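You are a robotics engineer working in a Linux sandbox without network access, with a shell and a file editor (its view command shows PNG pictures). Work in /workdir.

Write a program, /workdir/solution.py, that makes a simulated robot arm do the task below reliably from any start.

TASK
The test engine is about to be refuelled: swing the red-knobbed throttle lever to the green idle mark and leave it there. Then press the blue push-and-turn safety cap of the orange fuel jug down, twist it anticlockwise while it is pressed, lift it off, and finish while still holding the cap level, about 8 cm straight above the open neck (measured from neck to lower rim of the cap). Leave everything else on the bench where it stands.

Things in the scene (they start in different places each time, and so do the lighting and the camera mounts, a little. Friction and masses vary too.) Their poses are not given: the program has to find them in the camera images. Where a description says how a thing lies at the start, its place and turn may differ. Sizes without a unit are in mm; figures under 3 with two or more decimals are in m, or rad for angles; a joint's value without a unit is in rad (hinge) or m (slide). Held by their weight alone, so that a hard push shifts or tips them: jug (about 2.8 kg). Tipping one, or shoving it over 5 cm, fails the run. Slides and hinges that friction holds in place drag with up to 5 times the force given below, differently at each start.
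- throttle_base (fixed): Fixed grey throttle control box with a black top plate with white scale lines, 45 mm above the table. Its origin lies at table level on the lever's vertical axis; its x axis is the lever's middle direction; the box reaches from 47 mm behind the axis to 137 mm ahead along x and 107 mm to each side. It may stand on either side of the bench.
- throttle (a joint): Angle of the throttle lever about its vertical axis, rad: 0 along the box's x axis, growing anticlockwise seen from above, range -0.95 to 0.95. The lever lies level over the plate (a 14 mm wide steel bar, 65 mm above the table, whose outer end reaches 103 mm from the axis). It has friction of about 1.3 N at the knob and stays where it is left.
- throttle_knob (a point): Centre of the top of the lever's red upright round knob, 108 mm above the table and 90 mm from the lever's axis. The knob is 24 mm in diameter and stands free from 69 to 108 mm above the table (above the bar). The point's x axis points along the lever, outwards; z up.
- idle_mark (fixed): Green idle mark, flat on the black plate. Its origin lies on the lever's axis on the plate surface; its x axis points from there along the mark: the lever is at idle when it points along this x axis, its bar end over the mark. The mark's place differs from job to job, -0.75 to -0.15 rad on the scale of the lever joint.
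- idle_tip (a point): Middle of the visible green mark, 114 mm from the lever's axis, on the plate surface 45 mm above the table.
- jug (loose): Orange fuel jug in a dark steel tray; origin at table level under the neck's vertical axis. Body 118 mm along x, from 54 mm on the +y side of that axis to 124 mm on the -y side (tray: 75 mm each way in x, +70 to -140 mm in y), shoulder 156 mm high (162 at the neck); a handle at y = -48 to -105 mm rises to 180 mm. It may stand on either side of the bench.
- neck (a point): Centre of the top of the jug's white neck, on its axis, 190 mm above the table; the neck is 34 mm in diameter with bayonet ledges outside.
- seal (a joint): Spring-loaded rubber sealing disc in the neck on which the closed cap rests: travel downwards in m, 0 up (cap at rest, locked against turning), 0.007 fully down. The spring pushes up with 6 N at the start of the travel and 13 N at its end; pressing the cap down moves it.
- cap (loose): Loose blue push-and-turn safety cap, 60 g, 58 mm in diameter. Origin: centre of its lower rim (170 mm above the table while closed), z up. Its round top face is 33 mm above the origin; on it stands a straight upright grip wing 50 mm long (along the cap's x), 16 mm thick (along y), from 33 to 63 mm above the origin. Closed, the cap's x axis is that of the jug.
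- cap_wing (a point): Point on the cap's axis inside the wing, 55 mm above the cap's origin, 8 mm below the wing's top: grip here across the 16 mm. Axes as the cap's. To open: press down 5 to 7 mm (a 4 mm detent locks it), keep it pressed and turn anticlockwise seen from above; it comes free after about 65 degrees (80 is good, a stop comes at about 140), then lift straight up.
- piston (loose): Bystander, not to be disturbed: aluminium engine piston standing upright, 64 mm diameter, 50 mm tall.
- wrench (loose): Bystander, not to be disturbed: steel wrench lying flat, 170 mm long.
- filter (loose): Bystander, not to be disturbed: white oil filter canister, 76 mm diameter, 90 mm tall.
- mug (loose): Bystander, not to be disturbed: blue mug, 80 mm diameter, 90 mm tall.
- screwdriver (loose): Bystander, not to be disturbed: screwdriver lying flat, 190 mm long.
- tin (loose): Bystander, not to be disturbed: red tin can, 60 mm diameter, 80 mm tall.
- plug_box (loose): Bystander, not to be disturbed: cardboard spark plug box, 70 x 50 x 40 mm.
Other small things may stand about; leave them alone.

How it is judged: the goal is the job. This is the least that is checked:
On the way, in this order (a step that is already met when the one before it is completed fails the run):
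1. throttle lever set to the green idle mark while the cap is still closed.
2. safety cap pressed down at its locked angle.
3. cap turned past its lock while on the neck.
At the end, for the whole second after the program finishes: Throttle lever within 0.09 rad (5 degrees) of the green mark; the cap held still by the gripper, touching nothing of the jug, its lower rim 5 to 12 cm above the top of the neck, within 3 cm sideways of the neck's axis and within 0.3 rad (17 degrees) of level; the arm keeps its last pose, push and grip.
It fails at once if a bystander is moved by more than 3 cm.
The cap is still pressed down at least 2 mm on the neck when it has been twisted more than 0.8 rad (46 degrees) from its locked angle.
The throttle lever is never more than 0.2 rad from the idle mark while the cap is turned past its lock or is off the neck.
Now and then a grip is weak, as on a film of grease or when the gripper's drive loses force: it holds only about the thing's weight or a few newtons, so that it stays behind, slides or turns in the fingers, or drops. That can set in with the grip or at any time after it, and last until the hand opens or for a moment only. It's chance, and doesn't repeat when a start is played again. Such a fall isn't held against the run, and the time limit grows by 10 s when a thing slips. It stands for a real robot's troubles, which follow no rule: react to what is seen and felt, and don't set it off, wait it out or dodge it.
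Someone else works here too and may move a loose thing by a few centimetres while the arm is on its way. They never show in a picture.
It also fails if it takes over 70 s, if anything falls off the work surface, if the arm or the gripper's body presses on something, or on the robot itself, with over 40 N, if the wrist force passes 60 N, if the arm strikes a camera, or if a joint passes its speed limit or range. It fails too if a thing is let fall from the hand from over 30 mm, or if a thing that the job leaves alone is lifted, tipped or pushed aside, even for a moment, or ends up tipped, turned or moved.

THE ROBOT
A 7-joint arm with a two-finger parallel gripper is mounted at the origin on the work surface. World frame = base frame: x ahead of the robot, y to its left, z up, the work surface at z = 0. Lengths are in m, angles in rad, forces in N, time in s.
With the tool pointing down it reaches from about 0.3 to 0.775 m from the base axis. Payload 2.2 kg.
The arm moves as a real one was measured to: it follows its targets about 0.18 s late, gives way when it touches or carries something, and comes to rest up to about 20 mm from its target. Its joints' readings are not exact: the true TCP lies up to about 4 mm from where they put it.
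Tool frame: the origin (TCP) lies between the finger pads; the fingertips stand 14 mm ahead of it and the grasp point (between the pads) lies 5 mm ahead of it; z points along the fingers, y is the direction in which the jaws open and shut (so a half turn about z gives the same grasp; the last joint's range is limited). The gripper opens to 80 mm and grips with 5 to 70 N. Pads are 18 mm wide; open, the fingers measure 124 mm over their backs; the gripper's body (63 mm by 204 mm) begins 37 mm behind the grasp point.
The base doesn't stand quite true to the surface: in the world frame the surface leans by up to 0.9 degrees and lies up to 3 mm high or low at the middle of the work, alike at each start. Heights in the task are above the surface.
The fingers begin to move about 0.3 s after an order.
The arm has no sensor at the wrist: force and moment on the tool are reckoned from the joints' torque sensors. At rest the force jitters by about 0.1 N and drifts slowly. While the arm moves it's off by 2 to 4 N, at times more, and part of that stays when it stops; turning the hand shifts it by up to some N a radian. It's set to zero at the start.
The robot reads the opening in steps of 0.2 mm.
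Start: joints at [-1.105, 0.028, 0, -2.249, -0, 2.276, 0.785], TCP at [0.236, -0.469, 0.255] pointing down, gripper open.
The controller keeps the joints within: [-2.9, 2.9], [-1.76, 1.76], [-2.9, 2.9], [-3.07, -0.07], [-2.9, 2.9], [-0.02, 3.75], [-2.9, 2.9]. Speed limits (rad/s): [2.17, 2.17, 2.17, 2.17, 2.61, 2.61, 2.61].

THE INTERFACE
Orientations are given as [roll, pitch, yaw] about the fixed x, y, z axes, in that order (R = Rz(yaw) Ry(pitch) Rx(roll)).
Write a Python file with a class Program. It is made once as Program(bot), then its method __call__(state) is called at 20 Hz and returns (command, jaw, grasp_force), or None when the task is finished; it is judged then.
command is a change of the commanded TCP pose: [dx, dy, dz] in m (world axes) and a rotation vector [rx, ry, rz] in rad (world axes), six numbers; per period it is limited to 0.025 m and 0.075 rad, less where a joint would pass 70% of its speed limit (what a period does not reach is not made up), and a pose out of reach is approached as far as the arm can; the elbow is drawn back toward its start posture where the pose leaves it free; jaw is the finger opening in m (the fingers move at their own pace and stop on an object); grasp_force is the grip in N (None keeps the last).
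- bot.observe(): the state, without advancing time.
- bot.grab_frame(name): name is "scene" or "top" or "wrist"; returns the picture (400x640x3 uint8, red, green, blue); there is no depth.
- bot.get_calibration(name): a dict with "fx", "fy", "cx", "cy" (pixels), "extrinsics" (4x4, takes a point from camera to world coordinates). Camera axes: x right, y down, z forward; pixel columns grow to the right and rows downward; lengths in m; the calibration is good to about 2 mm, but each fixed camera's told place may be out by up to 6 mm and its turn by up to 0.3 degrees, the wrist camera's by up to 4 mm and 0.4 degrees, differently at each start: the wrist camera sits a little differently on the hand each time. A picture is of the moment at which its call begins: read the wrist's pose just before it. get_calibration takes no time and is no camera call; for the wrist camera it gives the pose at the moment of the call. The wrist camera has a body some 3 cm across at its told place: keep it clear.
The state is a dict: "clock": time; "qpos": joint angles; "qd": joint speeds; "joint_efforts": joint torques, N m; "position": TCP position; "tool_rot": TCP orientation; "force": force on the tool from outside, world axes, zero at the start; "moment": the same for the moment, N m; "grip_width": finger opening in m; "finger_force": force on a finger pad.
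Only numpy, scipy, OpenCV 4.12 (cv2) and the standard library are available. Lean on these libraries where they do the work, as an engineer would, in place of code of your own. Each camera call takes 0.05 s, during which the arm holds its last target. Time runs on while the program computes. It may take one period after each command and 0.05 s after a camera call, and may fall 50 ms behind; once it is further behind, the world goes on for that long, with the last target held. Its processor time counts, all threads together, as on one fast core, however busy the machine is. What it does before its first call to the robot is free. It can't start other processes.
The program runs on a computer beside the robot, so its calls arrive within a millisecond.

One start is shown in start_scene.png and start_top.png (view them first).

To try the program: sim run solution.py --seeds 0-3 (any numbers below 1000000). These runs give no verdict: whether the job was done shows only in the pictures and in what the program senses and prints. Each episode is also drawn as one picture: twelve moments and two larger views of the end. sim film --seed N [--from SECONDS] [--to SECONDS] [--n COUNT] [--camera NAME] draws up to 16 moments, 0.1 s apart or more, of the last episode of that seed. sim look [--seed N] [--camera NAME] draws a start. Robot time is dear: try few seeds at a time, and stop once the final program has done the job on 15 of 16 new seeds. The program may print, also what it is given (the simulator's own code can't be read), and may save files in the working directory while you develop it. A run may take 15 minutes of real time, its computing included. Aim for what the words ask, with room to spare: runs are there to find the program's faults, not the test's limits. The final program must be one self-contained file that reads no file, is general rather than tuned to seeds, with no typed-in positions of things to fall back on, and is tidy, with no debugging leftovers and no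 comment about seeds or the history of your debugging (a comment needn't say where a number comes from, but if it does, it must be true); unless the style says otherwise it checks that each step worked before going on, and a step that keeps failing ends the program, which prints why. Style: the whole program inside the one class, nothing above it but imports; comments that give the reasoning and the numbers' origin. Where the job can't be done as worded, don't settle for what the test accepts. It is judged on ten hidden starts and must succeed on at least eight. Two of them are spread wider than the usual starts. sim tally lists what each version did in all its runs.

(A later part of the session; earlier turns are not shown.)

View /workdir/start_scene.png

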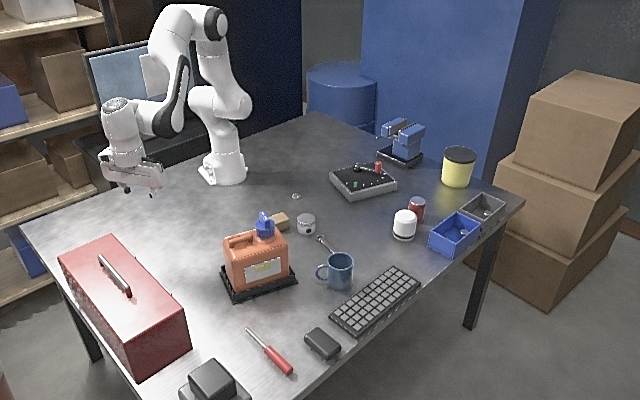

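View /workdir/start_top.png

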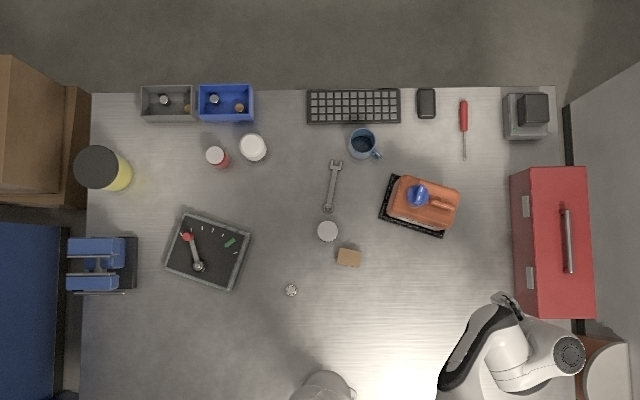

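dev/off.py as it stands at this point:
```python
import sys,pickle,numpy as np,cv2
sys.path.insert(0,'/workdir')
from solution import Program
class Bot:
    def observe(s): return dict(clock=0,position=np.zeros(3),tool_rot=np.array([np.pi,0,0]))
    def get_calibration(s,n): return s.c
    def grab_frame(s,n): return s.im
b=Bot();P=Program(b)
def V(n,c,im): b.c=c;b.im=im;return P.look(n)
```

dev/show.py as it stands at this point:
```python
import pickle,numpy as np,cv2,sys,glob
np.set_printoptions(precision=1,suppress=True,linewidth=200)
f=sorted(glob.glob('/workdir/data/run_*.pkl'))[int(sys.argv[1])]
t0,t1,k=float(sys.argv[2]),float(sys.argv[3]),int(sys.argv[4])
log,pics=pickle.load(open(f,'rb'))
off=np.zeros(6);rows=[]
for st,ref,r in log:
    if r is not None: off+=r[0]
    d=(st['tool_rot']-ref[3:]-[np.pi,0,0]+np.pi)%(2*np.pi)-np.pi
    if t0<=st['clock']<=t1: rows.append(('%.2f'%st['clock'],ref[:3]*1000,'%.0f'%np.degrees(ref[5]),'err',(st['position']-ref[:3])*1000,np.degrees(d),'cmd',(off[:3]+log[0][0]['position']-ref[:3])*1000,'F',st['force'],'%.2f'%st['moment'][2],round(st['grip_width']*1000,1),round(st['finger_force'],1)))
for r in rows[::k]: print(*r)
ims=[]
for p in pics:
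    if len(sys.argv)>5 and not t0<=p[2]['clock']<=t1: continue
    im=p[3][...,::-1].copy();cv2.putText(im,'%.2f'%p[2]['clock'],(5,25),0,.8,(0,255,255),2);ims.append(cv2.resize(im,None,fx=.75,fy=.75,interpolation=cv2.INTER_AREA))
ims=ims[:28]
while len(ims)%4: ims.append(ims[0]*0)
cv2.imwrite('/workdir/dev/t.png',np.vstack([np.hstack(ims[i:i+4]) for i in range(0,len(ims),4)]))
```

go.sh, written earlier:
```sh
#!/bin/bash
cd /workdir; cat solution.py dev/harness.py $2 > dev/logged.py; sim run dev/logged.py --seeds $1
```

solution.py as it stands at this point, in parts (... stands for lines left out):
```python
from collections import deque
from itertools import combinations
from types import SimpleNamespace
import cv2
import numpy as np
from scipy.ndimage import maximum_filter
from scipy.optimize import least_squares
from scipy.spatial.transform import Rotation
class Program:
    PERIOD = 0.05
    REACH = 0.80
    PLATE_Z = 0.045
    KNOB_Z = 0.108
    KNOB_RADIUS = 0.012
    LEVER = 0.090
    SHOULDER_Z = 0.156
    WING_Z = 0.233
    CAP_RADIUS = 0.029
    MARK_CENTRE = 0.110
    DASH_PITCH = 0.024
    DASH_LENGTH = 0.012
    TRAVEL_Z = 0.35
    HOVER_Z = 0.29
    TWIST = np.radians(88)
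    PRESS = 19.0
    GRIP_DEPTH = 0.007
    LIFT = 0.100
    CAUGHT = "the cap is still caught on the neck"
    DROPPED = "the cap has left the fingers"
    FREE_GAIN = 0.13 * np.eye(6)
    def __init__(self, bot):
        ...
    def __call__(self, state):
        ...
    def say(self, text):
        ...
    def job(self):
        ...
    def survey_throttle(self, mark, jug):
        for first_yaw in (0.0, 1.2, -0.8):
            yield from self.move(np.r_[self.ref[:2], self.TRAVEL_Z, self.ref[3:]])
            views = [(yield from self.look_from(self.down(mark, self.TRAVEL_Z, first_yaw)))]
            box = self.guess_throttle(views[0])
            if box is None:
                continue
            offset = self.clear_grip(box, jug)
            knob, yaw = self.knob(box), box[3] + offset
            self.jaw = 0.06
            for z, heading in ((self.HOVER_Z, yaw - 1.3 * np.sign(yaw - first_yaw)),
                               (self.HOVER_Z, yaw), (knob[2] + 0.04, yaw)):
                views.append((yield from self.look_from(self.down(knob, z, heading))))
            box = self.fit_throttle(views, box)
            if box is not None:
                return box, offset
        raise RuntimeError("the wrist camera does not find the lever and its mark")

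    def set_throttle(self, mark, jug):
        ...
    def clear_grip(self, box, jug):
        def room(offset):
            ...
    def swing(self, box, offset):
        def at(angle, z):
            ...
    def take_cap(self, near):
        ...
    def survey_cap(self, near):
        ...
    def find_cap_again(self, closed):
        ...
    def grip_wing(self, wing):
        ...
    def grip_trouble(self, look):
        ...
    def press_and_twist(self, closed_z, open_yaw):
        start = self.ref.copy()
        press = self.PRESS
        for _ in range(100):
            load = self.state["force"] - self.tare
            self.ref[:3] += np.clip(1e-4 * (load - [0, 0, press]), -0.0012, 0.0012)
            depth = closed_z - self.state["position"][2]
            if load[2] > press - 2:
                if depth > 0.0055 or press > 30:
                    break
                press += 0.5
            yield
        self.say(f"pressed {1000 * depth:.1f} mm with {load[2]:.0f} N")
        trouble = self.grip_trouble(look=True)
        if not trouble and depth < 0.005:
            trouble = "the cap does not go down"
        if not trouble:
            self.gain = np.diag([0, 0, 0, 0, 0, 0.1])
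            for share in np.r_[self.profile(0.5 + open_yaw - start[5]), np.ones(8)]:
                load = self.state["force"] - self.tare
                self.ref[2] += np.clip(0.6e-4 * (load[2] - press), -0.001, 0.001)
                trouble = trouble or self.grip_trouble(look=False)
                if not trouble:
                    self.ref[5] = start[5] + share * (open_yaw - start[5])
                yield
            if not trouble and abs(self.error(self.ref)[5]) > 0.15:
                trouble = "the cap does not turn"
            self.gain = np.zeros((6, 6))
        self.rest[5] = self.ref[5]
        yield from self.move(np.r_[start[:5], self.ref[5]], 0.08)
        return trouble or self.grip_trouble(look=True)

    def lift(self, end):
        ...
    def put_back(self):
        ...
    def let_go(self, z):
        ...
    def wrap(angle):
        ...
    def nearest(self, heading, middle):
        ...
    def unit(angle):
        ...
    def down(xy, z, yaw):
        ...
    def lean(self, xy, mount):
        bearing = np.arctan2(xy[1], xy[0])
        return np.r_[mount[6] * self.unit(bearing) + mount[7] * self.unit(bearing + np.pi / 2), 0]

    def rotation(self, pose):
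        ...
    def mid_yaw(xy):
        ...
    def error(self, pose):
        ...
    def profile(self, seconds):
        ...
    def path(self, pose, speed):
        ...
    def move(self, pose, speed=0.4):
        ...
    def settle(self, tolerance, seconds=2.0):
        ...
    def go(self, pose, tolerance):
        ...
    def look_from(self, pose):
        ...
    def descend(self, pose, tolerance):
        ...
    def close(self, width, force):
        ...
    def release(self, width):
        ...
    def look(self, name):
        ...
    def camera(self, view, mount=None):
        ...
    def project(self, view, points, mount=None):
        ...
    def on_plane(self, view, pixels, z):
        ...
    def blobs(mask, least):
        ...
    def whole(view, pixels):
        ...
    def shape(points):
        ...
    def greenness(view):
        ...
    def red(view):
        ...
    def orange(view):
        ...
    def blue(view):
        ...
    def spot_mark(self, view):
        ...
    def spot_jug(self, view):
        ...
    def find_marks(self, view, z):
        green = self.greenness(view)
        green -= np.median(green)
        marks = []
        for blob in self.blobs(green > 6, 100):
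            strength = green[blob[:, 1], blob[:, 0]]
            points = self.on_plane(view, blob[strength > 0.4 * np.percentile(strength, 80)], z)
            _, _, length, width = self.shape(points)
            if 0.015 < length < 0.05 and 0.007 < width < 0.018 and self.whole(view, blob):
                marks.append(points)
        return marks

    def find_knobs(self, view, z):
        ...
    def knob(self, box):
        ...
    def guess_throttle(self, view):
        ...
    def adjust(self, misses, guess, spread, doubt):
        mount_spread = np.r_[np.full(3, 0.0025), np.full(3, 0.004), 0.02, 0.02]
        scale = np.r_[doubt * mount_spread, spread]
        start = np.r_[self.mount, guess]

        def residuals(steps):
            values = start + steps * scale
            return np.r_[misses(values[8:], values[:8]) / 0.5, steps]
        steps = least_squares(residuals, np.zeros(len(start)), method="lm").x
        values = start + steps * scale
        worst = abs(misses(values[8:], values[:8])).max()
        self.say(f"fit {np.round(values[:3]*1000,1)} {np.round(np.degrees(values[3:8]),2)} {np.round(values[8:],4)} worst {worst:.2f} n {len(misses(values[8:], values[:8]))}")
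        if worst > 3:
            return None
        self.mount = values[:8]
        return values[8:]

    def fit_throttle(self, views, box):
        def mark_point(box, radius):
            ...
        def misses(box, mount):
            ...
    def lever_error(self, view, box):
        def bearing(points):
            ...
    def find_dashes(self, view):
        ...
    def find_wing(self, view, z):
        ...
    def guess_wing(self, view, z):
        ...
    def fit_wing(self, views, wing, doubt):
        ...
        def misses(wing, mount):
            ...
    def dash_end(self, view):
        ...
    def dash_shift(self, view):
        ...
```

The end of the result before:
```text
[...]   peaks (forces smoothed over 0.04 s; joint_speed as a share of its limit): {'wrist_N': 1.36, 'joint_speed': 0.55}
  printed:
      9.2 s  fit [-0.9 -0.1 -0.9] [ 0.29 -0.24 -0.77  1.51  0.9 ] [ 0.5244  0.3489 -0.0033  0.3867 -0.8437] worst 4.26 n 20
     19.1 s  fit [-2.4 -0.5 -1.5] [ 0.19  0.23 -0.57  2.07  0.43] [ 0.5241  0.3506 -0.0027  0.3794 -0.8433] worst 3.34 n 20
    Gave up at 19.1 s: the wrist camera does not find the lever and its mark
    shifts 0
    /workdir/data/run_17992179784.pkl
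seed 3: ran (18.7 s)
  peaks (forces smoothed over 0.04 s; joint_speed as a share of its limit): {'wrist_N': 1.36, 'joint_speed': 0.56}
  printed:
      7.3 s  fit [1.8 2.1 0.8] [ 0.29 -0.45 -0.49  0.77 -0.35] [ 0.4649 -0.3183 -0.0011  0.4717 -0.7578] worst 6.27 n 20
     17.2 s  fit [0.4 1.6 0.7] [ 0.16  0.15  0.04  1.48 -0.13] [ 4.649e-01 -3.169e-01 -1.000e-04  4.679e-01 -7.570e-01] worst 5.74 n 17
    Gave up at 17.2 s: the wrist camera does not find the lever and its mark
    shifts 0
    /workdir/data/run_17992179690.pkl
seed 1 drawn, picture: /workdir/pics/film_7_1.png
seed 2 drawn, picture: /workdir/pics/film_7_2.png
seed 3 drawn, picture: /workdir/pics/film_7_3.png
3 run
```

```bash
cd /workdir; cat > dev/t4.py <<'E'
from off import *
import glob
np.set_printoptions(precision=2,suppress=True,linewidth=200)
out=[]
for f in sys.argv[1:]:
    log,pics=pickle.load(open(f,'rb'));P.mount=np.zeros(8)
    vs=[]
    for p in pics[1:5]:
        b.observe=lambda:p[2];v=V(p[0],p[1],p[3]);vs.append(v)
        im=p[3][...,::-1].copy()
        for k in P.find_knobs(v,.108):
            a=np.linspace(0,6.28,24);c=P.project(v,np.c_[k[0]+.012*np.cos(a),k[1]+.012*np.sin(a),a*0+.108])
            for q in c: im[int(round(q[1])),int(round(q[0]))]=(0,255,255)
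        for m in P.find_marks(v,.045):
            c=P.project(v,np.c_[m,np.full(len(m),.045)]).round().astype(int);im[c[:,1],c[:,0],0]=255
        out.append(im[20:360,130:600])
    old=P.adjust
    def adj(misses,*a):
        r=old(misses,*a)
        if r is not None: print(misses(r,P.mount))
        return r
    P.adjust=adj;P.fit_throttle(vs,P.guess_throttle(vs[0]));P.adjust=old
cv2.imwrite('dev/t.png',np.vstack([np.hstack(out[i:i+4]) for i in range(0,len(out),4)]))
E
sed -i 's/if worst > 3:/if worst > 30:/' solution.py; python3 dev/t4.py data/run_17992180514.pkl data/run_17992179784.pkl data/run_17992179690.pkl;  sed -i 's/if worst > 30:/if worst > 3:/' solution.py
```

View /workdir/dev/t.png

```text
  0.0 s  fit [ 2.6  0.2 -0.2] [ 0.24 -0.03 -0.46  1.23  0.46] [ 0.52 -0.15 -0.    0.51 -0.65] worst 2.11 n 20
[-0.76  1.68 -0.17  0.17  0.16 -0.62  0.58 -0.42  0.54  0.36 -0.32  0.06 -0.75  0.07  0.76 -1.59 -0.22 -1.15  1.22 -2.11]
  0.0 s  fit [-0.9 -0.1 -0.9] [ 0.29 -0.24 -0.77  1.51  0.9 ] [ 0.52  0.35 -0.    0.39 -0.84] worst 4.26 n 20
[-0.94  2.12 -0.29  0.38 -0.12 -1.89  0.94 -0.36  0.85  1.32 -0.32 -0.03 -1.19 -0.13  1.09 -1.94 -0.87 -1.65  1.64 -4.26]
  0.0 s  fit [1.8 2.1 0.8] [ 0.29 -0.45 -0.49  0.77 -0.35] [ 0.46 -0.32 -0.    0.47 -0.76] worst 6.27 n 20
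[-1.43  2.98 -0.08  0.67 -0.49 -1.19  1.49 -1.27  1.04 -0.07 -0.48 -0.15 -1.42 -0.34  2.21 -2.53 -0.56 -2.74  3.09 -6.27]
```

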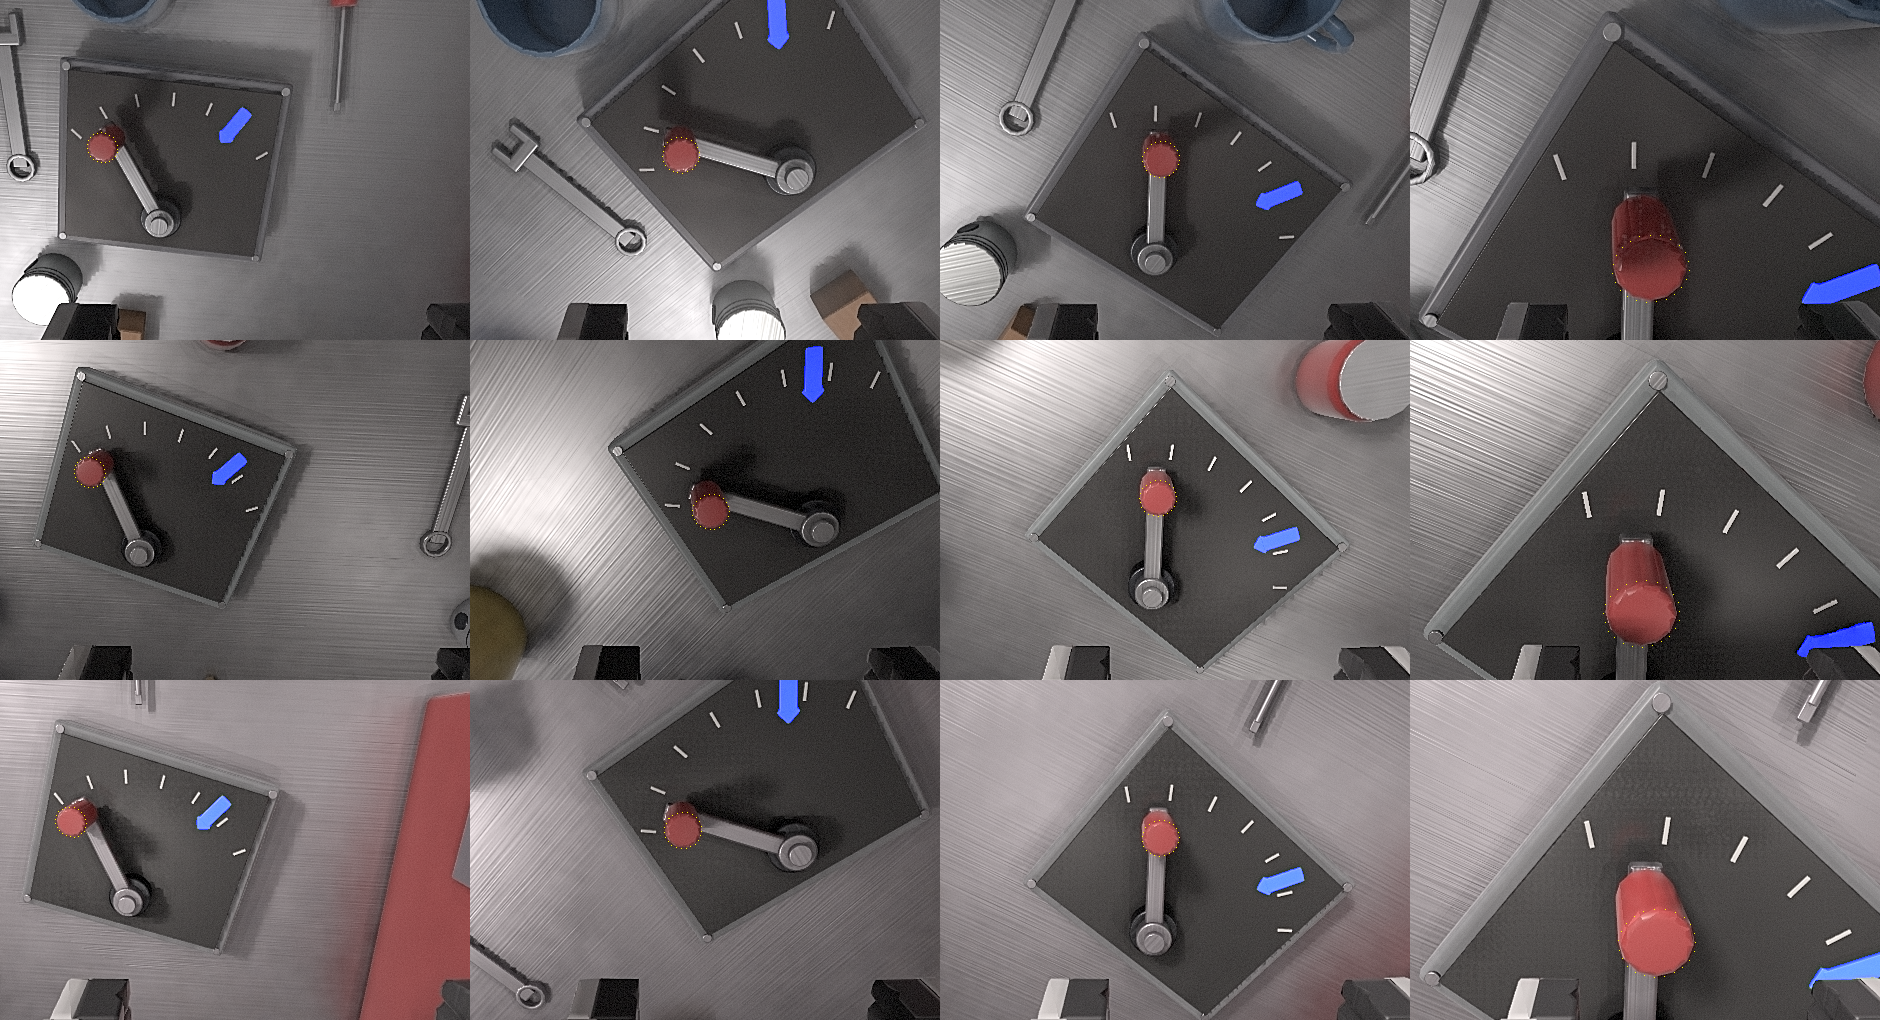

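```bash
cd /workdir; python3 - <<'E'
s=open('solution.py').read()
a="0.007 < width < 0.018 and self.whole(view, blob):"
assert a in s
s=s.replace(a,"0.007 < width < 0.018 and self.whole(view, blob) and blob[:, 1].max() < 300:")
s=s.replace("(0.0, 1.2, -0.8)","(0.0, 0.6, -0.6)")
open('solution.py','w').write(s)
E
python3 dev/t4.py data/run_17992180514.pkl data/run_17992179784.pkl data/run_17992179690.pkl; python3 dev/show.py -1 24 50 4 1
```

View /workdir/dev/t.png

```text
  0.0 s  fit [ 1.7 -0.4 -0.9] [ 0.15  0.22 -0.58  1.37  0.73] [ 0.52 -0.15 -0.    0.5  -0.65] worst 0.92 n 17
[-0.11  0.91 -0.37 -0.28  0.32 -0.5  -0.03  0.2   0.54  0.57 -0.11  0.14 -0.07  0.27 -0.32 -0.92 -0.01]
  0.0 s  fit [-2.1 -0.9 -1.3] [ 0.12  0.1  -1.    1.93  0.82] [ 0.52  0.35 -0.    0.38 -0.84] worst 1.58 n 17
[ 0.02  1.23 -0.45 -0.33  0.18 -1.58  0.01  0.45  0.54  1.54 -0.27  0.05 -0.28 -0.09 -0.31 -1.13 -0.83]
  0.0 s  fit [-0.7  1.   0. ] [ 0.08  0.21 -0.77  1.2   0.36] [ 0.46 -0.32 -0.    0.45 -0.77] worst 1.19 n 17
[ 0.01  1.19 -0.53 -0.47  0.09 -0.92  0.    0.29  0.58  0.56 -0.17  0.2   0.11 -0.03 -0.22 -0.82 -0.25]
24.00 [399.9 329.6 267.1] 16 err [ 0.3 -0.3 -0. ] [-1.1 -0.7  0.4] cmd [0.9 1.  0. ] F [3.1 8.4 0.7] 0.67 49.9 0.0
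24.20 [399.9 329.6 267.1] 16 err [ 0.6 -0.3 -0.4] [-1.  -0.8 -0.8] cmd [0.6 1.1 0.1] F [2.4 8.  0.7] 0.66 49.9 0.0
24.45 [400.  329.7 263.1] 16 err [ 0.5 -0.3  3.4] [-1.  -0.9 -1.1] cmd [0.3 1.2 0.3] F [2.2 8.  0.9] 0.66 49.9 0.0
24.65 [400.1 329.9 253.4] 17 err [-0.6 -0.4 11.3] [-1.1 -0.8 -1.1] cmd [0.2 1.3 0.4] F [3.1 8.1 0.9] 0.67 49.9 0.0
24.85 [400.3 330.3 241.5] 17 err [-1.3 -0.5 15.3] [-1.3 -0.8 -0.8] cmd [0.7 1.3 0.3] F [2.3 7.4 1.7] 0.62 49.9 0.0
25.05 [400.5 330.6 230.9] 17 err [-1.  -0.3 13.3] [-1.5 -0.7 -0.6] cmd [1.2 1.3 0.2] F [2.7 7.6 1. ] 0.64 49.9 0.0
25.25 [400.6 330.7 225.1] 17 err [-0.3  0.   7.2] [-1.5 -0.6 -0.4] cmd [1.4 1.3 0.4] F [2.8 9.2 2.2] 0.76 49.9 0.0
25.45 [400.6 330.7 224.8] 17 err [0.3 0.4 0.4] [-1.6 -0.5 -0.4] cmd [1.4 1.1 0.5] F [2.8 8.7 1.6] 0.72 49.9 0.0
25.65 [400.6 330.7 224.8] 17 err [ 0.5  0.7 -0.6] [-1.6 -0.5 -0.3] cmd [1.2 0.8 0.4] F [2.7 8.6 1.4] 0.72 49.9 0.0
25.90 [400.6 330.7 224.8] 17 err [ 0.6  0.9 -0.5] [-1.5 -0.6 -0.3] cmd [1.2 0.8 0.4] F [2.8 8.8 1.4] 0.73 49.9 0.0
26.10 [400.6 330.7 224.8] 17 err [ 0.6  0.9 -0.5] [-1.6 -0.6 -0.3] cmd [1.2 0.8 0.4] F [2.9 8.7 1.3] 0.71 43.8 0.0
26.30 [400.6 330.7 224.8] 17 err [ 0.6  0.8 -0.5] [-1.6 -0.6 -0.3] cmd [1.2 0.8 0.4] F [2.9 8.7 1.3] 0.71 24.3 0.0
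26.55 [400.6 330.6 222.4] 17 err [0.6 0.9 1.9] [-1.6 -0.6 -0.3] cmd [1.2 0.8 0.4] F [2.7 8.3 1.6] 0.71 15.7 50.0
26.75 [400.7 330.6 217.6] 17 err [0.5 0.9 6.1] [-1.5 -0.7 -0.3] cmd [1.2 0.8 0.4] F [2.7 8.4 1.6] 0.70 15.9 2.4
26.95 [400.8 330.6 212.8] 17 err [-0.1  0.7  7.2] [-1.5 -0.8 -0.3] cmd [1.2 0.8 0.4] F [2.8 8.4 1.1] 0.68 15.9 2.4
27.15 [400.8 330.4 208. ] 17 err [-0.3  0.9  6.8] [-1.5 -0.7 -0.3] cmd [1.2 0.8 0.4] F [2.9 7.6 1.2] 0.62 15.9 2.5
27.35 [400.6 329.9 203.2] 17 err [ 1.5  1.9 11.4] [-1.3 -1.1 -0.3] cmd [1.2 0.8 0.4] F [2.  7.4 4.1] 0.61 15.9 2.5
27.55 [400.3 329.4 198.4] 17 err [ 2.4  2.6 15.8] [-1.2 -1.4 -0.3] cmd [1.2 0.8 0.4] F [1.6 7.2 5.5] 0.61 16.1 3.0
27.75 [399.9 328.9 193.6] 17 err [ 3.   3.1 18.4] [-1.1 -1.6 -0.3] cmd [1.2 0.8 0.4] F [1.7 7.6 8.3] 0.64 16.1 4.0
27.95 [399.6 328.6 189.2] 17 err [ 3.7  3.6 21.1] [-1.  -1.8 -0.3] cmd [1.2 0.8 0.4] F [1.8 8.1 9.8] 0.68 16.1 4.7
28.15 [399.3 328.3 185.5] 17 err [ 4.2  4.  23.1] [-1.  -2.  -0.2] cmd [1.2 0.8 0.4] F [ 2.3  7.7 11.5] 0.65 16.1 5.5
28.35 [399.3 327.9 182.2] 17 err [ 4.7  4.6 25.2] [-0.9 -2.2 -0.2] cmd [1.2 0.8 0.4] F [ 2.9  7.4 12.8] 0.63 16.1 6.0
28.55 [399.2 327.2 179.7] 17 err [ 5.5  5.5 27.6] [-0.8 -2.5 -0.2] cmd [1.2 0.8 0.4] F [ 2.1  6.9 14.4] 0.60 16.1 7.1
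28.75 [398.9 326.5 177.5] 17 err [ 6.3  6.3 29.8] [-0.7 -2.7 -0.3] cmd [1.2 0.8 0.4] F [ 1.9  6.9 15.2] 0.59 16.1 7.8
28.95 [398.6 325.9 175.7] 17 err [ 7.1  7.  31.5] [-0.6 -2.8 -0.3] cmd [1.2 0.8 0.4] F [ 1.9  7.2 16.1] 0.61 16.1 8.4
29.15 [398.3 325.5 174.3] 17 err [ 7.7  7.6 32.9] [-0.6 -3.  -0.3] cmd [1.2 0.8 0.4] F [ 2.2  7.7 17.2] 0.65 16.1 9.0
29.35 [398.  325.1 173.3] 17 err [ 8.4  8.  33.9] [-0.5 -3.1 -0.3] cmd [1.2 0.8 0.4] F [ 1.6  7.5 18.1] 0.64 16.1 9.4
29.55 [397.9 325.2 176. ] 17 err [ 8.6  7.9 31.1] [-0.5 -3.2 -0.3] cmd [1.2 0.8 0.4] F [ 1.8  7.7 19. ] 0.66 16.1 9.8
29.75 [398.6 326.5 187.5] 17 err [ 8.   6.7 19.6] [-0.5 -3.2 -0.3] cmd [1.2 0.8 0.4] F [ 2.   7.5 18.8] 0.64 16.1 9.7
29.95 [399.4 328.2 202.7] 17 err [7.2 5.  4.7] [-0.5 -3.2 -0.3] cmd [1.2 0.8 0.4] F [ 3.2  7.9 11.7] 0.63 16.1 6.2
30.15 [400.1 329.8 216.7] 17 err [ 6.1  3.4 -6.1] [-0.5 -3.2 -0.3] cmd [1.2 0.8 0.4] F [3.  8.2 7.4] 0.67 16.1 4.5
30.35 [400.5 330.7 224.5] 17 err [ 2.6  1.3 -9.5] [-1.  -2.3 -0.2] cmd [1.2 0.8 0.4] F [ 3.4  9.8 -1.1] 0.79 15.9 0.7
30.55 [400.6 330.7 224.8] 17 err [ 1.   0.8 -9.6] [-1.2 -1.8 -0.1] cmd [1.2 0.8 0.4] F [ 4.5 10.8 -1.4] 0.86 15.9 2.1
30.75 [400.6 330.7 224.8] 17 err [ 0.9  0.8 -9.4] [-1.3 -1.7 -0.1] cmd [1.2 0.8 0.4] F [ 4.5 10.8 -1.6] 0.88 15.9 2.4
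30.95 [400.6 330.7 224.8] 17 err [ 0.9  0.8 -9.4] [-1.3 -1.7 -0.1] cmd [1.2 0.8 0.4] F [ 4.6 10.5 -1.5] 0.87 31.8 0.0
31.15 [400.6 330.7 235.1] 17 err [  0.9   0.8 -19.6] [-1.3 -1.7 -0.1] cmd [0.9 0.5 4. ] F [ 4.5 10.6 -1.6] 0.86 48.8 0.0
31.35 [400.6 330.7 268.3] 17 err [  1.1   0.4 -45.2] [-1.6 -1.1 -0.1] cmd [0.4 0.3 8.4] F [ 2.9  8.3 -3.5] 0.71 49.9 0.0
31.55 [400.6 330.7 301.6] 17 err [  2.7   0.8 -45. ] [-2.  -0.7 -0.3] cmd [-0.7 -0.1 10.3] F [ 1.3  7.2 -1.8] 0.60 49.9 0.0
31.75 [400.6 330.7 311.8] 17 err [  2.2   0.1 -13.6] [-2.1 -1.1 -0.4] cmd [-2.1 -0.4  9. ] F [ 1.1  8.3 -1.5] 0.69 49.9 0.0
31.95 [400.6 330.7 311.8] 17 err [ 0.4 -1.5  4.5] [-2.  -1.4 -0.1] cmd [-2.6  0.2  7.5] F [ 0.8  9.3 -1.1] 0.79 49.9 0.0
32.15 [400.6 330.7 311.8] 17 err [-0.6 -1.4  4.3] [-1.8 -1.1  0. ] cmd [-2.5  0.9  7. ] F [ 1.3  9.  -1.2] 0.74 56.1 0.0
32.40 [400.6 330.7 307.2] 17 err [-1.6 -1.3  8.6] [-1.6 -0.8  0.1] cmd [-1.9  1.6  5.3] F [ 1.5  8.8 -0.7] 0.73 78.5 0.0
32.60 [400.8 330.7 282.6] 17 err [-2.  -1.3 30. ] [-1.6 -0.4 -0. ] cmd [-1.   2.3  3.2] F [0.4 8.2 1.3] 0.67 79.9 0.0
32.80 [400.9 330.7 266.8] 17 err [-1.4 -0.6 26.8] [-1.7  0.2 -0. ] cmd [-0.1  2.8  1.4] F [0.8 8.6 1.3] 0.71 69.2 0.0
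33.00 [400.9 330.7 266.8] 17 err [0.1 0.7 1.6] [-1.7  0.4  0. ] cmd [0.1 2.7 1.1] F [1.1 7.5 0.8] 0.61 51.5 0.0
33.20 [400.9 330.7 266.8] 17 err [ 1.3  1.5 -3.3] [-1.6  0.2  0. ] cmd [-0.3  2.   1.4] F [0.2 7.1 1.7] 0.60 49.9 0.0
33.45 [400.9 330.7 262.8] 17 err [2.5 2.6 1.2] [-1.4 -0.3  0. ] cmd [-1.4  0.8  2.2] F [0.  6.7 0.9] 0.56 49.9 0.0
33.65 [400.9 330.8 253.3] 17 err [2.  2.3 8.3] [-1.3 -0.5  0. ] cmd [-2.7 -0.5  3.8] F [0.2 6.8 1.4] 0.56 49.9 0.0
33.85 [400.9 330.8 241.6] 17 err [-0.1  0.5 13.9] [-1.2 -0.6  0. ] cmd [-3.1 -1.1  4.8] F [1.  8.1 1. ] 0.66 49.9 0.0
34.05 [400.9 330.8 231.2] 17 err [-2.8 -1.6 16.5] [-1.1 -0.8  0. ] cmd [-2.1 -0.7  3.9] F [2.3 7.2 1. ] 0.60 49.9 0.0
34.25 [400.9 330.8 225.5] 17 err [-3.6 -2.2 12.2] [-1.1 -0.8  0. ] cmd [-0.3  0.4  1.5] F [2.  7.2 1.9] 0.59 49.9 0.0
34.45 [400.9 330.8 225.3] 17 err [-2.6 -1.4  2.6] [-1.1 -0.6  0.1] cmd [ 1.3  1.3 -0.3] F [1.1 6.8 2.2] 0.54 49.9 0.0
34.65 [400.9 330.8 225.3] 17 err [-2.2 -1.1 -2.1] [-1.2 -0.4  0. ] cmd [ 2.5  1.9 -0.3] F [1.3 7.  2.7] 0.58 49.9 0.0
34.85 [400.9 330.8 225.3] 17 err [-2.  -1.  -2.3] [-1.2 -0.5  0. ] cmd [3.5 2.4 0.7] F [1.3 6.9 2.4] 0.58 49.9 0.0
35.05 [400.9 330.8 225.3] 17 err [-1.9 -1.  -2.3] [-1.1 -0.5  0. ] cmd [4.6 2.9 1.9] F [1.1 6.8 2.4] 0.56 49.9 0.0
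35.25 [400.9 330.8 225.3] 17 err [-1.6 -0.9 -1.9] [-1.2 -0.6  0.1] cmd [5.5 3.4 3. ] F [0.9 6.9 2.1] 0.58 49.9 0.0
35.45 [400.9 330.8 225.3] 17 err [-0.4 -0.4 -0.8] [-1.3 -0.8  0.2] cmd [5.9 3.7 3.7] F [0.  6.5 1.2] 0.54 49.9 0.0
35.70 [400.9 330.8 225.3] 17 err [0.4 0.  0.2] [-1.3 -0.9  0.3] cmd [5.9 3.7 3.7] F [0.1 6.6 0.8] 0.56 49.9 0.0
35.90 [400.9 330.8 225.3] 17 err [0.5 0.1 0.2] [-1.3 -0.9  0.3] cmd [5.9 3.7 3.7] F [-0.   6.7  0.9] 0.55 47.9 0.0
36.10 [400.9 330.8 225.3] 17 err [0.5 0.  0.2] [-1.3 -0.9  0.3] cmd [5.9 3.7 3.7] F [-0.1  6.7  0.9] 0.56 29.3 0.0
36.30 [400.9 330.9 224.1] 17 err [0.5 0.  1.4] [-1.3 -0.9  0.3] cmd [5.9 3.7 3.7] F [-0.3  6.9  0.4] 0.56 15.7 49.9
36.55 [400.7 330.9 219.3] 17 err [ 0.7 -0.1  6.2] [-1.3 -0.9  0.3] cmd [5.9 3.7 3.7] F [-0.3  6.7  1.7] 0.57 15.7 49.9
36.75 [400.4 330.9 214.5] 17 err [ 1.  -0.1 10.9] [-1.3 -0.9  0.3] cmd [5.9 3.7 3.7] F [-0.8  6.5  4.2] 0.56 15.7 49.9
36.95 [399.8 330.6 209.7] 17 err [ 1.6  0.3 15.6] [-1.3 -0.9  0.3] cmd [5.9 3.7 3.7] F [-1.8  5.3  6.6] 0.54 15.7 49.9
37.15 [398.8 329.9 204.9] 17 err [ 2.6  1.  18.8] [-1.3 -0.9  0.4] cmd [5.9 3.7 3.7] F [-2.3  4.9  8.3] 0.55 15.7 49.9
37.35 [397.8 329.1 200.6] 17 err [ 3.7  1.9 21. ] [-1.4 -0.8  0.4] cmd [5.9 3.7 3.7] F [-2.4  4.5 10.2] 0.57 15.7 49.9
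37.55 [396.9 328.4 197. ] 17 err [ 4.4  2.6 23.1] [-1.3 -1.   0.4] cmd [5.9 3.7 3.7] F [-2.   4.7 11.5] 0.56 15.7 49.9
37.75 [396.2 327.7 193.8] 17 err [ 5.   3.2 25. ] [-1.2 -1.2  0.4] cmd [5.9 3.7 3.7] F [-1.6  5.  12.7] 0.56 15.7 49.9
37.95 [395.1 327.  191.7] 17 err [ 6.   3.9 26.3] [-1.2 -1.3  0.5] cmd [5.9 3.7 3.7] F [-3.2  4.4 16.7] 0.60 15.7 49.9
38.15 [393.8 326.1 190.5] 17 err [ 7.3  4.8 27.5] [-1.2 -1.3  0.3] cmd [5.9 3.7 3.7] F [-3.4  4.2 18.2] 0.60 15.7 49.9
38.40 [393.8 326.1 190.3] 21 err [ 7.3  4.8 27.7] [-1.2 -1.3 -3.1] cmd [5.9 3.7 3.7] F [-3.7  3.3 19.5] 0.56 15.7 49.9
38.60 [393.8 326.1 190.1] 28 err [ 7.4  5.1 27.9] [-1.4 -1.5 -8.7] cmd [5.9 3.7 3.7] F [-3.   4.7 18.5] 0.55 15.7 49.9
38.80 [393.8 326.1 189.6] 38 err [ 8.   5.7 28.4] [ -1.5  -1.6 -12.4] cmd [5.9 3.7 3.7] F [-2.1  7.3 18. ] 0.63 15.7 49.9
39.00 [393.8 326.1 189. ] 50 err [ 8.1  6.5 29. ] [ -1.7  -1.6 -14.8] cmd [5.9 3.7 3.7] F [-2.5  6.7 17.6] 0.50 15.7 49.9
39.20 [393.8 326.1 188.9] 62 err [ 7.7  7.  29.1] [ -2.   -1.2 -15.9] cmd [5.9 3.7 3.7] F [-4.4  7.4 19.8] 0.57 15.7 49.9
39.40 [393.8 326.1 188.6] 75 err [ 7.4  7.4 29.4] [ -2.2  -0.8 -15.8] cmd [5.9 3.7 3.7] F [-6.4  6.9 19.5] 0.48 15.7 50.0
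39.60 [393.8 326.1 188.7] 87 err [ 7.   7.5 29.2] [ -2.2  -0.3 -14.5] cmd [5.9 3.7 3.7] F [-7.3  7.8 20.2] 0.44 15.7 50.0
39.80 [393.8 326.1 188.7] 96 err [ 6.9  7.6 29.3] [ -2.2   0.1 -12. ] cmd [5.9 3.7 3.7] F [-9.8  7.9 19.6] 0.41 15.7 50.0
40.00 [393.8 326.1 188.6] 102 err [ 6.6  7.6 29.4] [-2.2  0.5 -8.4] cmd [5.9 3.7 3.7] F [-11.2   7.2  19.7] 0.42 15.7 50.0
40.20 [393.8 326.1 188.7] 105 err [ 6.5  7.6 29.3] [-2.1  0.8 -3.6] cmd [5.9 3.7 3.7] F [-11.8   6.7  21.1] 0.34 15.7 50.1
40.40 [393.8 326.1 188.8] 105 err [ 6.4  7.6 29.2] [-2.   0.9 -0.3] cmd [5.9 3.7 3.7] F [-12.9   7.5  20.4] 0.35 15.7 50.1
40.60 [393.8 326.1 188.8] 105 err [ 6.4  7.6 29.1] [-2.   0.9  0.5] cmd [5.9 3.7 3.7] F [-12.5   7.5  20.4] 0.32 15.7 50.1
40.80 [395.2 327.  196.1] 105 err [ 5.   6.6 21.9] [-2.   0.9  0.7] cmd [5.9 3.7 3.7] F [-12.5   7.7  19.7] 0.29 15.7 50.1
41.00 [398.1 329.  210.9] 105 err [2.1 4.7 7.3] [-2.   0.9  0.8] cmd [5.9 3.7 3.7] F [-11.7   8.   14.2] 0.31 15.7 50.0
41.20 [400.5 330.6 223.2] 105 err [-0.3  3.  -4.1] [-2.   0.9  1. ] cmd [5.9 3.7 3.7] F [-10.1   9.    9.1] 0.39 15.7 50.0
41.45 [400.9 330.8 226.3] 105 err [-0.3  2.7 -0.6] [-1.6  1.1  1.1] cmd [5.8 2.9 2.7] F [-8.4 10.8  0.5] 0.53 15.7 49.9
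41.70 [401.  330.9 233.1] 105 err [ 0.   1.9 -7.5] [-1.6  1.2  1.1] cmd [5.9 1.8 3.3] F [-8.6 12.   0.5] 0.57 15.7 49.9
41.95 [401.2 330.9 242.9] 105 err [  0.8   0.7 -14.7] [-1.   1.4  0.8] cmd [5.7 1.3 5.3] F [-8.2 11.9 -1.3] 0.53 15.7 49.9
42.20 [401.3 330.9 251.7] 105 err [  1.8   1.2 -16.6] [-0.2  1.6  0.5] cmd [4.8 0.8 8.9] F [-8.4 11.1 -1.5] 0.51 15.7 49.9
42.45 [401.4 330.9 255.5] 105 err [ 4.9  1.8 -7.1] [-0.7  1.4  0.3] cmd [ 3.  -0.2 12. ] F [-5.9 11.1 -0.8] 0.50 15.7 49.9
42.65 [401.4 330.9 269.2] 105 err [  5.4  -0.3 -12.6] [-0.9  1.4  0.1] cmd [ 0.1 -0.4 12.5] F [-6.  11.7 -2. ] 0.50 15.7 49.9
42.90 [401.4 330.9 297.5] 105 err [  3.4  -2.  -30. ] [-0.7  1.6  0. ] cmd [-2.   0.5 11.9] F [-7.   9.8 -3.9] 0.58 15.7 49.9
43.15 [401.4 330.9 321. ] 105 err [  1.7  -1.2 -26.1] [-0.7  1.6  0. ] cmd [-3.1  1.3 11.5] F [-6.3 10.5 -1.8] 0.52 15.7 49.9
43.40 [400.8 330.8 324.8] 105 err [ 0.7 -0.3 -3.5] [-0.9  1.5 -0. ] cmd [-3.3  1.5 11. ] F [-5.  10.5 -2.2] 0.41 15.7 49.9
43.60 [400.6 330.7 324.8] 105 err [0.  0.  2.2] [-0.9  1.4 -0. ] cmd [-3.2  1.6 10.8] F [-3.5 10.6 -2.9] 0.28 15.7 49.9
```

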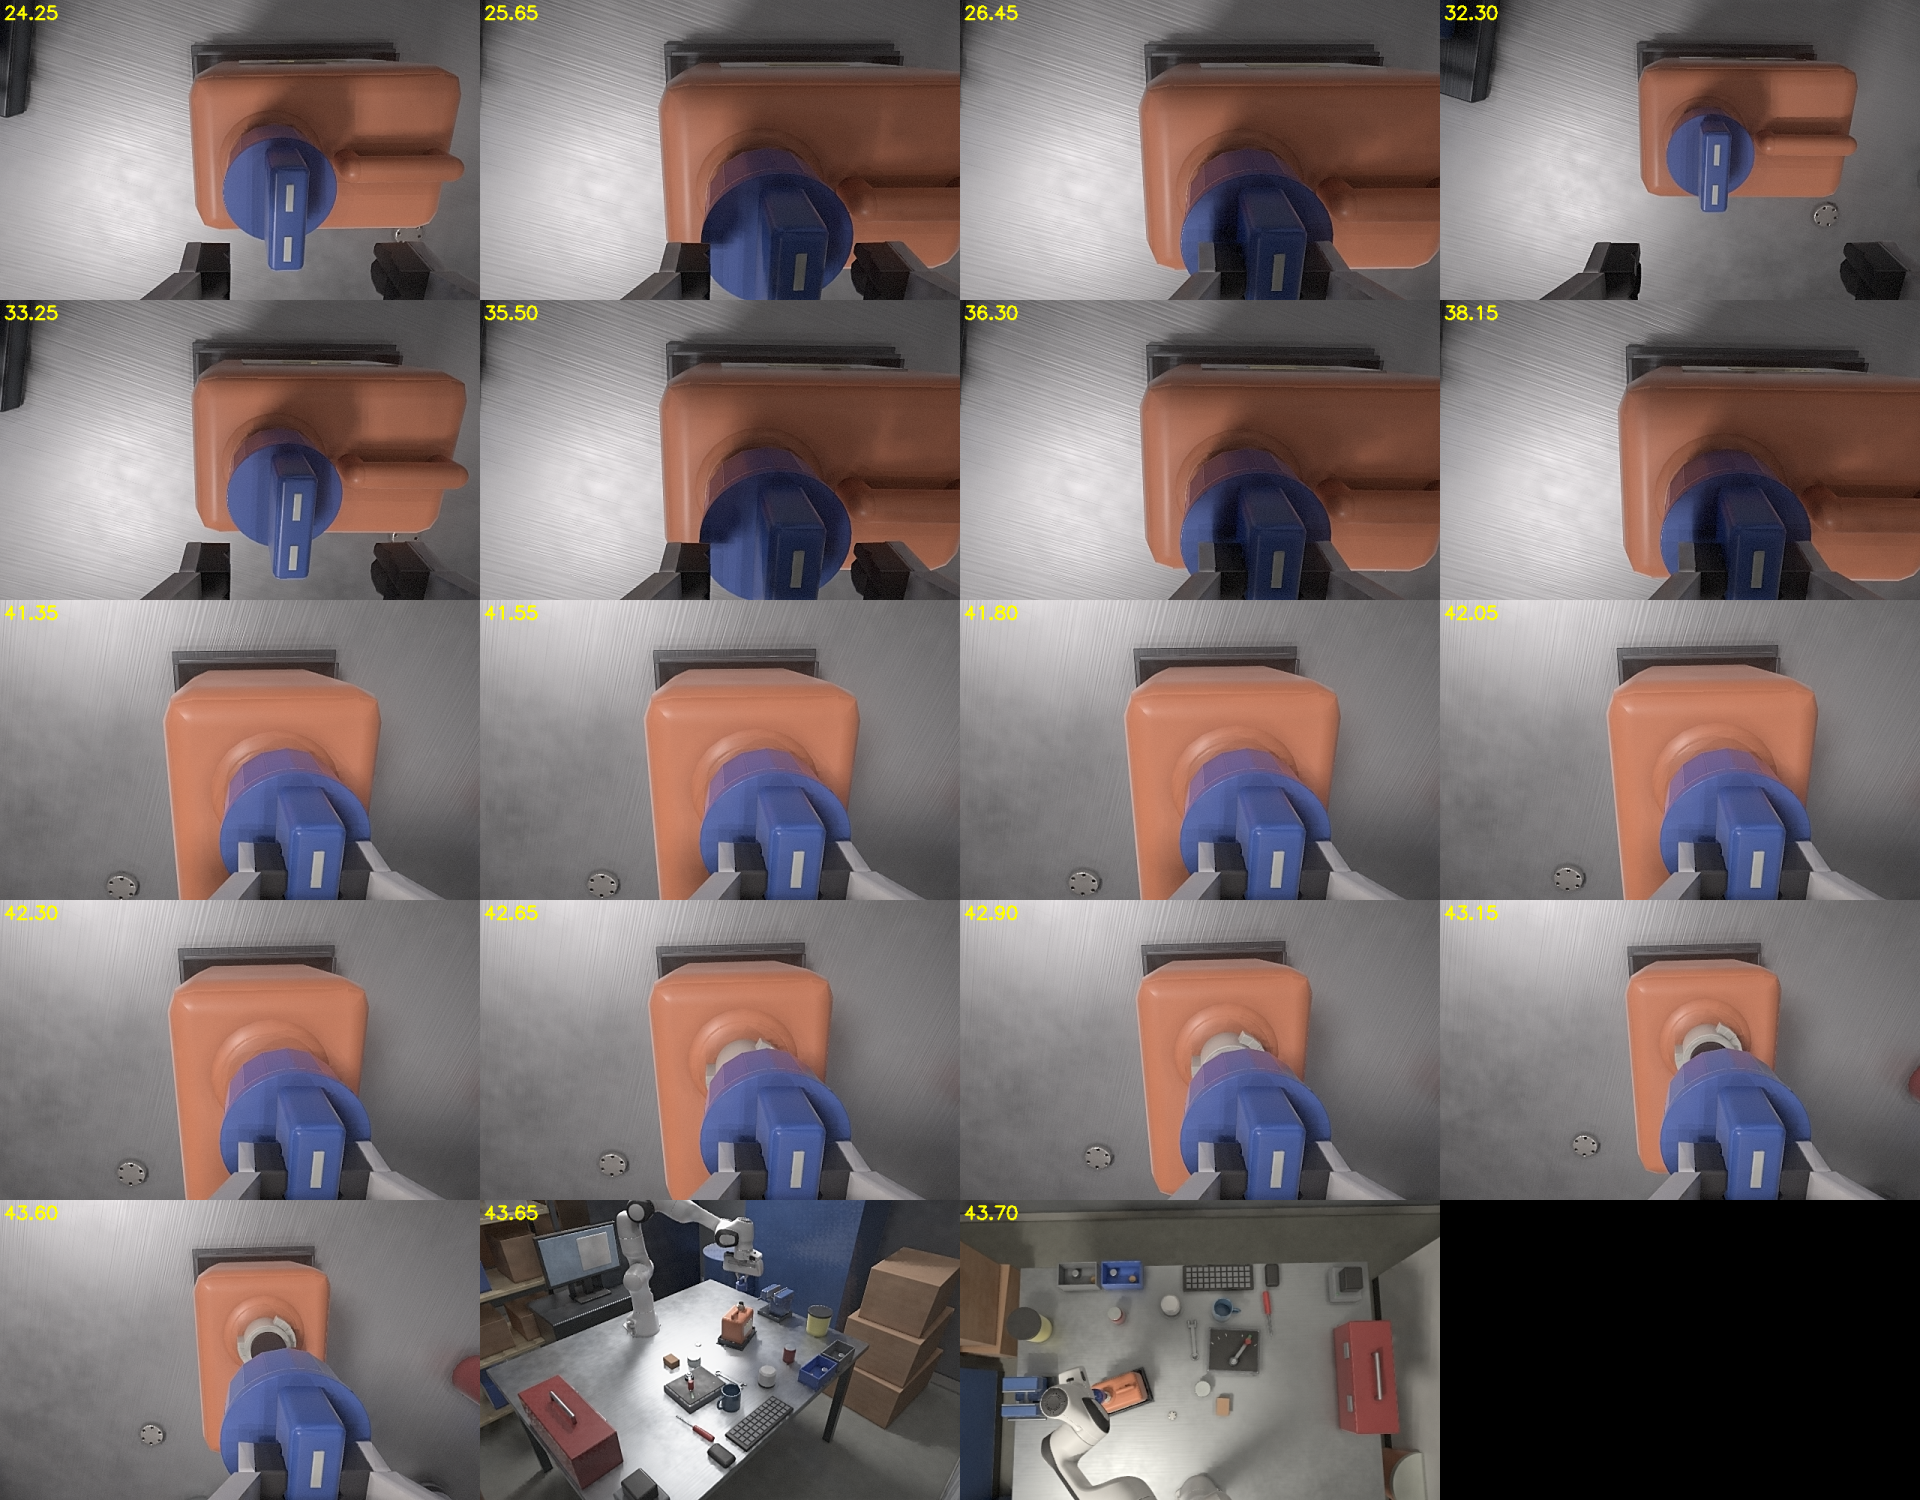

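```bash
cd /workdir; python3 - <<'E'
s=open('solution.py').read()
def rep(a,b,n=1):
    global s
    assert a in s,a
    s=s.replace(a,b)
rep("""            if load[2] > press - 2:
                if depth""","""            if self.grip_trouble(look=False):
                break
            if load[2] > press - 2:
                if depth""")
rep("np.zeros(8)","np.zeros(9)");rep("values[8:]","values[9:]");rep("values[:8]","values[:9]");rep("values[3:8]","values[3:9]")
rep("0.02, 0.02]","0.02, 0.02, 0.01]")
rep("np.pi / 2), 0]\n\n    def rotation","np.pi / 2), mount[8]]\n\n    def rotation")
open('solution.py','w').write(s)
E
sed -i 's/zeros(8)/zeros(9)/' dev/t4.py;  python3 dev/t4.py data/run_17992180514.pkl data/run_17992179784.pkl data/run_17992179690.pkl
cat > dev/drop.py <<'E'

_L = Program
class Program(_L):
    drops=[0.085,0.095,0.05,0.09]
    dropping=False; lifting=False
    def set_throttle(s, mark, jug):
        yield from s.move(np.r_[s.ref[:2], s.TRAVEL_Z, s.ref[3:]])
    def lift(s,end):
        s.lifting=True
        r=yield from super().lift(end)
        s.lifting=False
        return r
    def hook(s, st, r):
        if r is None: return r
        if s.lifting and not s.dropping and s.drops and s.ref[2]>s.rest[2]+s.drops[0]-0.025:
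            s.dropping=True; s.drops=s.drops[1:]; s.say('INJECT drop')
        if s.dropping and s.jaw>0: s.dropping=False
        if s.dropping: return r[0],0.019,r[2]
        return r
E
dev/go.sh 2-3 dev/drop.py | cut -c1-200
```

```text
  0.0 s  fit [ 2.  -0.6 -1. ] [ 0.18  0.13 -0.13  1.43  0.72  0.88] [ 0.52 -0.15 -0.    0.51 -0.65] worst 0.55 n 17
[-0.22  0.4  -0.33 -0.15  0.25 -0.2   0.    0.11  0.55  0.21 -0.38  0.25  0.06  0.01 -0.38 -0.52 -0.28]
  0.0 s  fit [-1.4 -1.2 -1.5] [ 0.17 -0.05 -0.26  1.95  0.76  1.4 ] [ 0.52  0.35 -0.    0.39 -0.83] worst 1.22 n 17
[-0.02  0.44 -0.42 -0.14 -0.04 -1.08  0.09  0.32  0.7   1.02 -0.67  0.16 -0.14 -0.48 -0.5  -0.51 -1.22]
  0.0 s  fit [-0.3  0.6 -0.1] [ 0.11  0.09 -0.14  1.29  0.36  1.06] [ 0.46 -0.32 -0.    0.46 -0.76] worst 0.61 n 17
[-0.08  0.58 -0.47 -0.32 -0.01 -0.52  0.04  0.18  0.61  0.13 -0.45  0.29  0.22 -0.31 -0.3  -0.34 -0.54]
seed 2: ran (41.35 s)
  peaks (forces smoothed over 0.04 s; joint_speed as a share of its limit): {'wrist_N': 19.03, 'joint_speed': 0.5}
  printed:
      6.7 s  fit [-0.2 -1.9 -0.6] [ 0.08 -0.07 -0.02  1.66 -0.06 -0.02] [ 0.5472 -0.3131  0.2347 -0.3269] worst 0.24 n 12
     11.2 s  pressed 7.8 mm with 17 N
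     15.9 s  INJECT drop
     18.0 s  the grip has gone weak
     20.9 s  fit [-0.  -1.8 -0.6] [ 0.07 -0.07 -0.03  1.55  0.18  0.01] [ 0.5132 -0.3026  0.2249  1.3851] worst 2.03 n 8
     22.1 s  the fingers met something on the way down
     24.8 s  fit [-0.1 -1.8 -0.6] [ 0.07 -0.08 -0.04  1.43  0.4   0.03] [ 0.5133 -0.3024  0.2254  1.3643] worst 1.45 n 8
     25.9 s  the fingers met something on the way down
     28.6 s  fit [-0.1 -1.8 -0.6] [ 0.07 -0.09 -0.04  1.36  0.58  0.04] [ 0.5132 -0.3019  0.2254  1.3377] worst 1.16 n 8
     29.6 s  the fingers met something on the way down
     32.4 s  fit [-0.1 -1.9 -0.6] [ 0.07 -0.09 -0.05  1.3   0.71  0.06] [ 0.5131 -0.3018  0.2255  1.3138] worst 0.91 n 8
     33.5 s  the fingers met something on the way down
     36.1 s  fit [-0.1 -1.9 -0.6] [ 0.07 -0.09 -0.05  1.27  0.77  0.06] [ 0.513  -0.3019  0.2256  1.2928] worst 0.50 n 8
     37.2 s  the fingers met something on the way down
     39.9 s  fit [-0.1 -1.9 -0.6] [ 0.07 -0.09 -0.05  1.24  0.78  0.07] [ 0.513  -0.3022  0.2253  1.2745] worst 0.26 n 8
    Gave up at 39.9 s: six tries at the cap failed, the last because the fingers met something on the way down
    shifts [[-3.0, -0.0], [-0.0, 0.0], [0.0, 0.0], [0.0, 0.0], [0.0, 0.0], [0.0, 0.0], [0.0, 0.0], [0.0, 0.0], [0.0, 0.0], [0.0, 0.0]]
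    /workdir/data/run_17992182095.pkl
seed 3: ran (55.9 s)
  peaks (forces smoothed over 0.04 s; joint_speed as a share of its limit): {'wrist_N': 22.52, 'joint_speed': 0.51}
  printed:
      8.8 s  fit [0.1 0.6 0.3] [-0.06 -0.03 -0.    1.52 -0.23 -0.03] [0.4034 0.3481 0.2325 0.0247] worst 0.22 n 12
     14.2 s  pressed 7.9 mm with 17 N
     19.0 s  INJECT drop
     20.9 s  the grip has gone weak
     23.9 s  fit [0.2 0.6 0.3] [-0.05 -0.03 -0.01  1.86 -0.37  0.01] [0.4385 0.3498 0.223  1.4568] worst 2.61 n 8
     27.4 s  the cap is no longer where it was seen
     30.1 s  fit [0.2 0.6 0.3] [-0.04 -0.03 -0.02  2.08 -0.47  0.04] [0.438  0.3508 0.224  1.4943] worst 1.53 n 8
     34.3 s  the fingers did not close firmly on the wing
     37.5 s  fit [0.2 0.6 0.3] [-0.03 -0.03 -0.02  2.31 -0.56  0.06] [0.4361 0.3502 0.224  1.5347] worst 1.47 n 8
     41.6 s  the fingers did not close firmly on the wing
     44.8 s  fit [0.1 0.6 0.3] [-0.03 -0.04 -0.02  2.4  -0.57  0.07] [0.4306 0.3495 0.2251 1.6307] worst 0.69 n 8
     48.2 s  the cap is no longer where it was seen
     51.0 s  fit [0.2 0.6 0.3] [-0.04 -0.03 -0.02  2.03 -0.39  0.05] [0.4335 0.3422 0.2167 1.7102] worst 2.22 n 8
     51.8 s  the fingers met something on the way down
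     54.5 s  fit [0.2 0.5 0.3] [-0.05 -0.04 -0.02  1.98 -0.27  0.04] [0.4336 0.3446 0.2179 1.721 ] worst 0.58 n 8
    Gave up at 54.5 s: six tries at the cap failed, the last because the fingers met something on the way down
    shifts [[-1.0, 1.0], [-0.0, 0.0], [0.0, 0.0], [0.0, 0.0], [0.0, 0.0], [0.0, 0.0], [0.0, 0.0], [0.0, 0.0], [0.0, 0.0], [0.0, 0.0], [-56.0, -25.0], [-11.0, -5.0], [-11.0, -0.0], [-17.0, 6.0]]
    /workdir/data/run_17992182341.pkl
seed 2 drawn, picture: /workdir/pics/film_9_2.png
seed 3 drawn, picture: /workdir/pics/film_9_3.png
2 run
```

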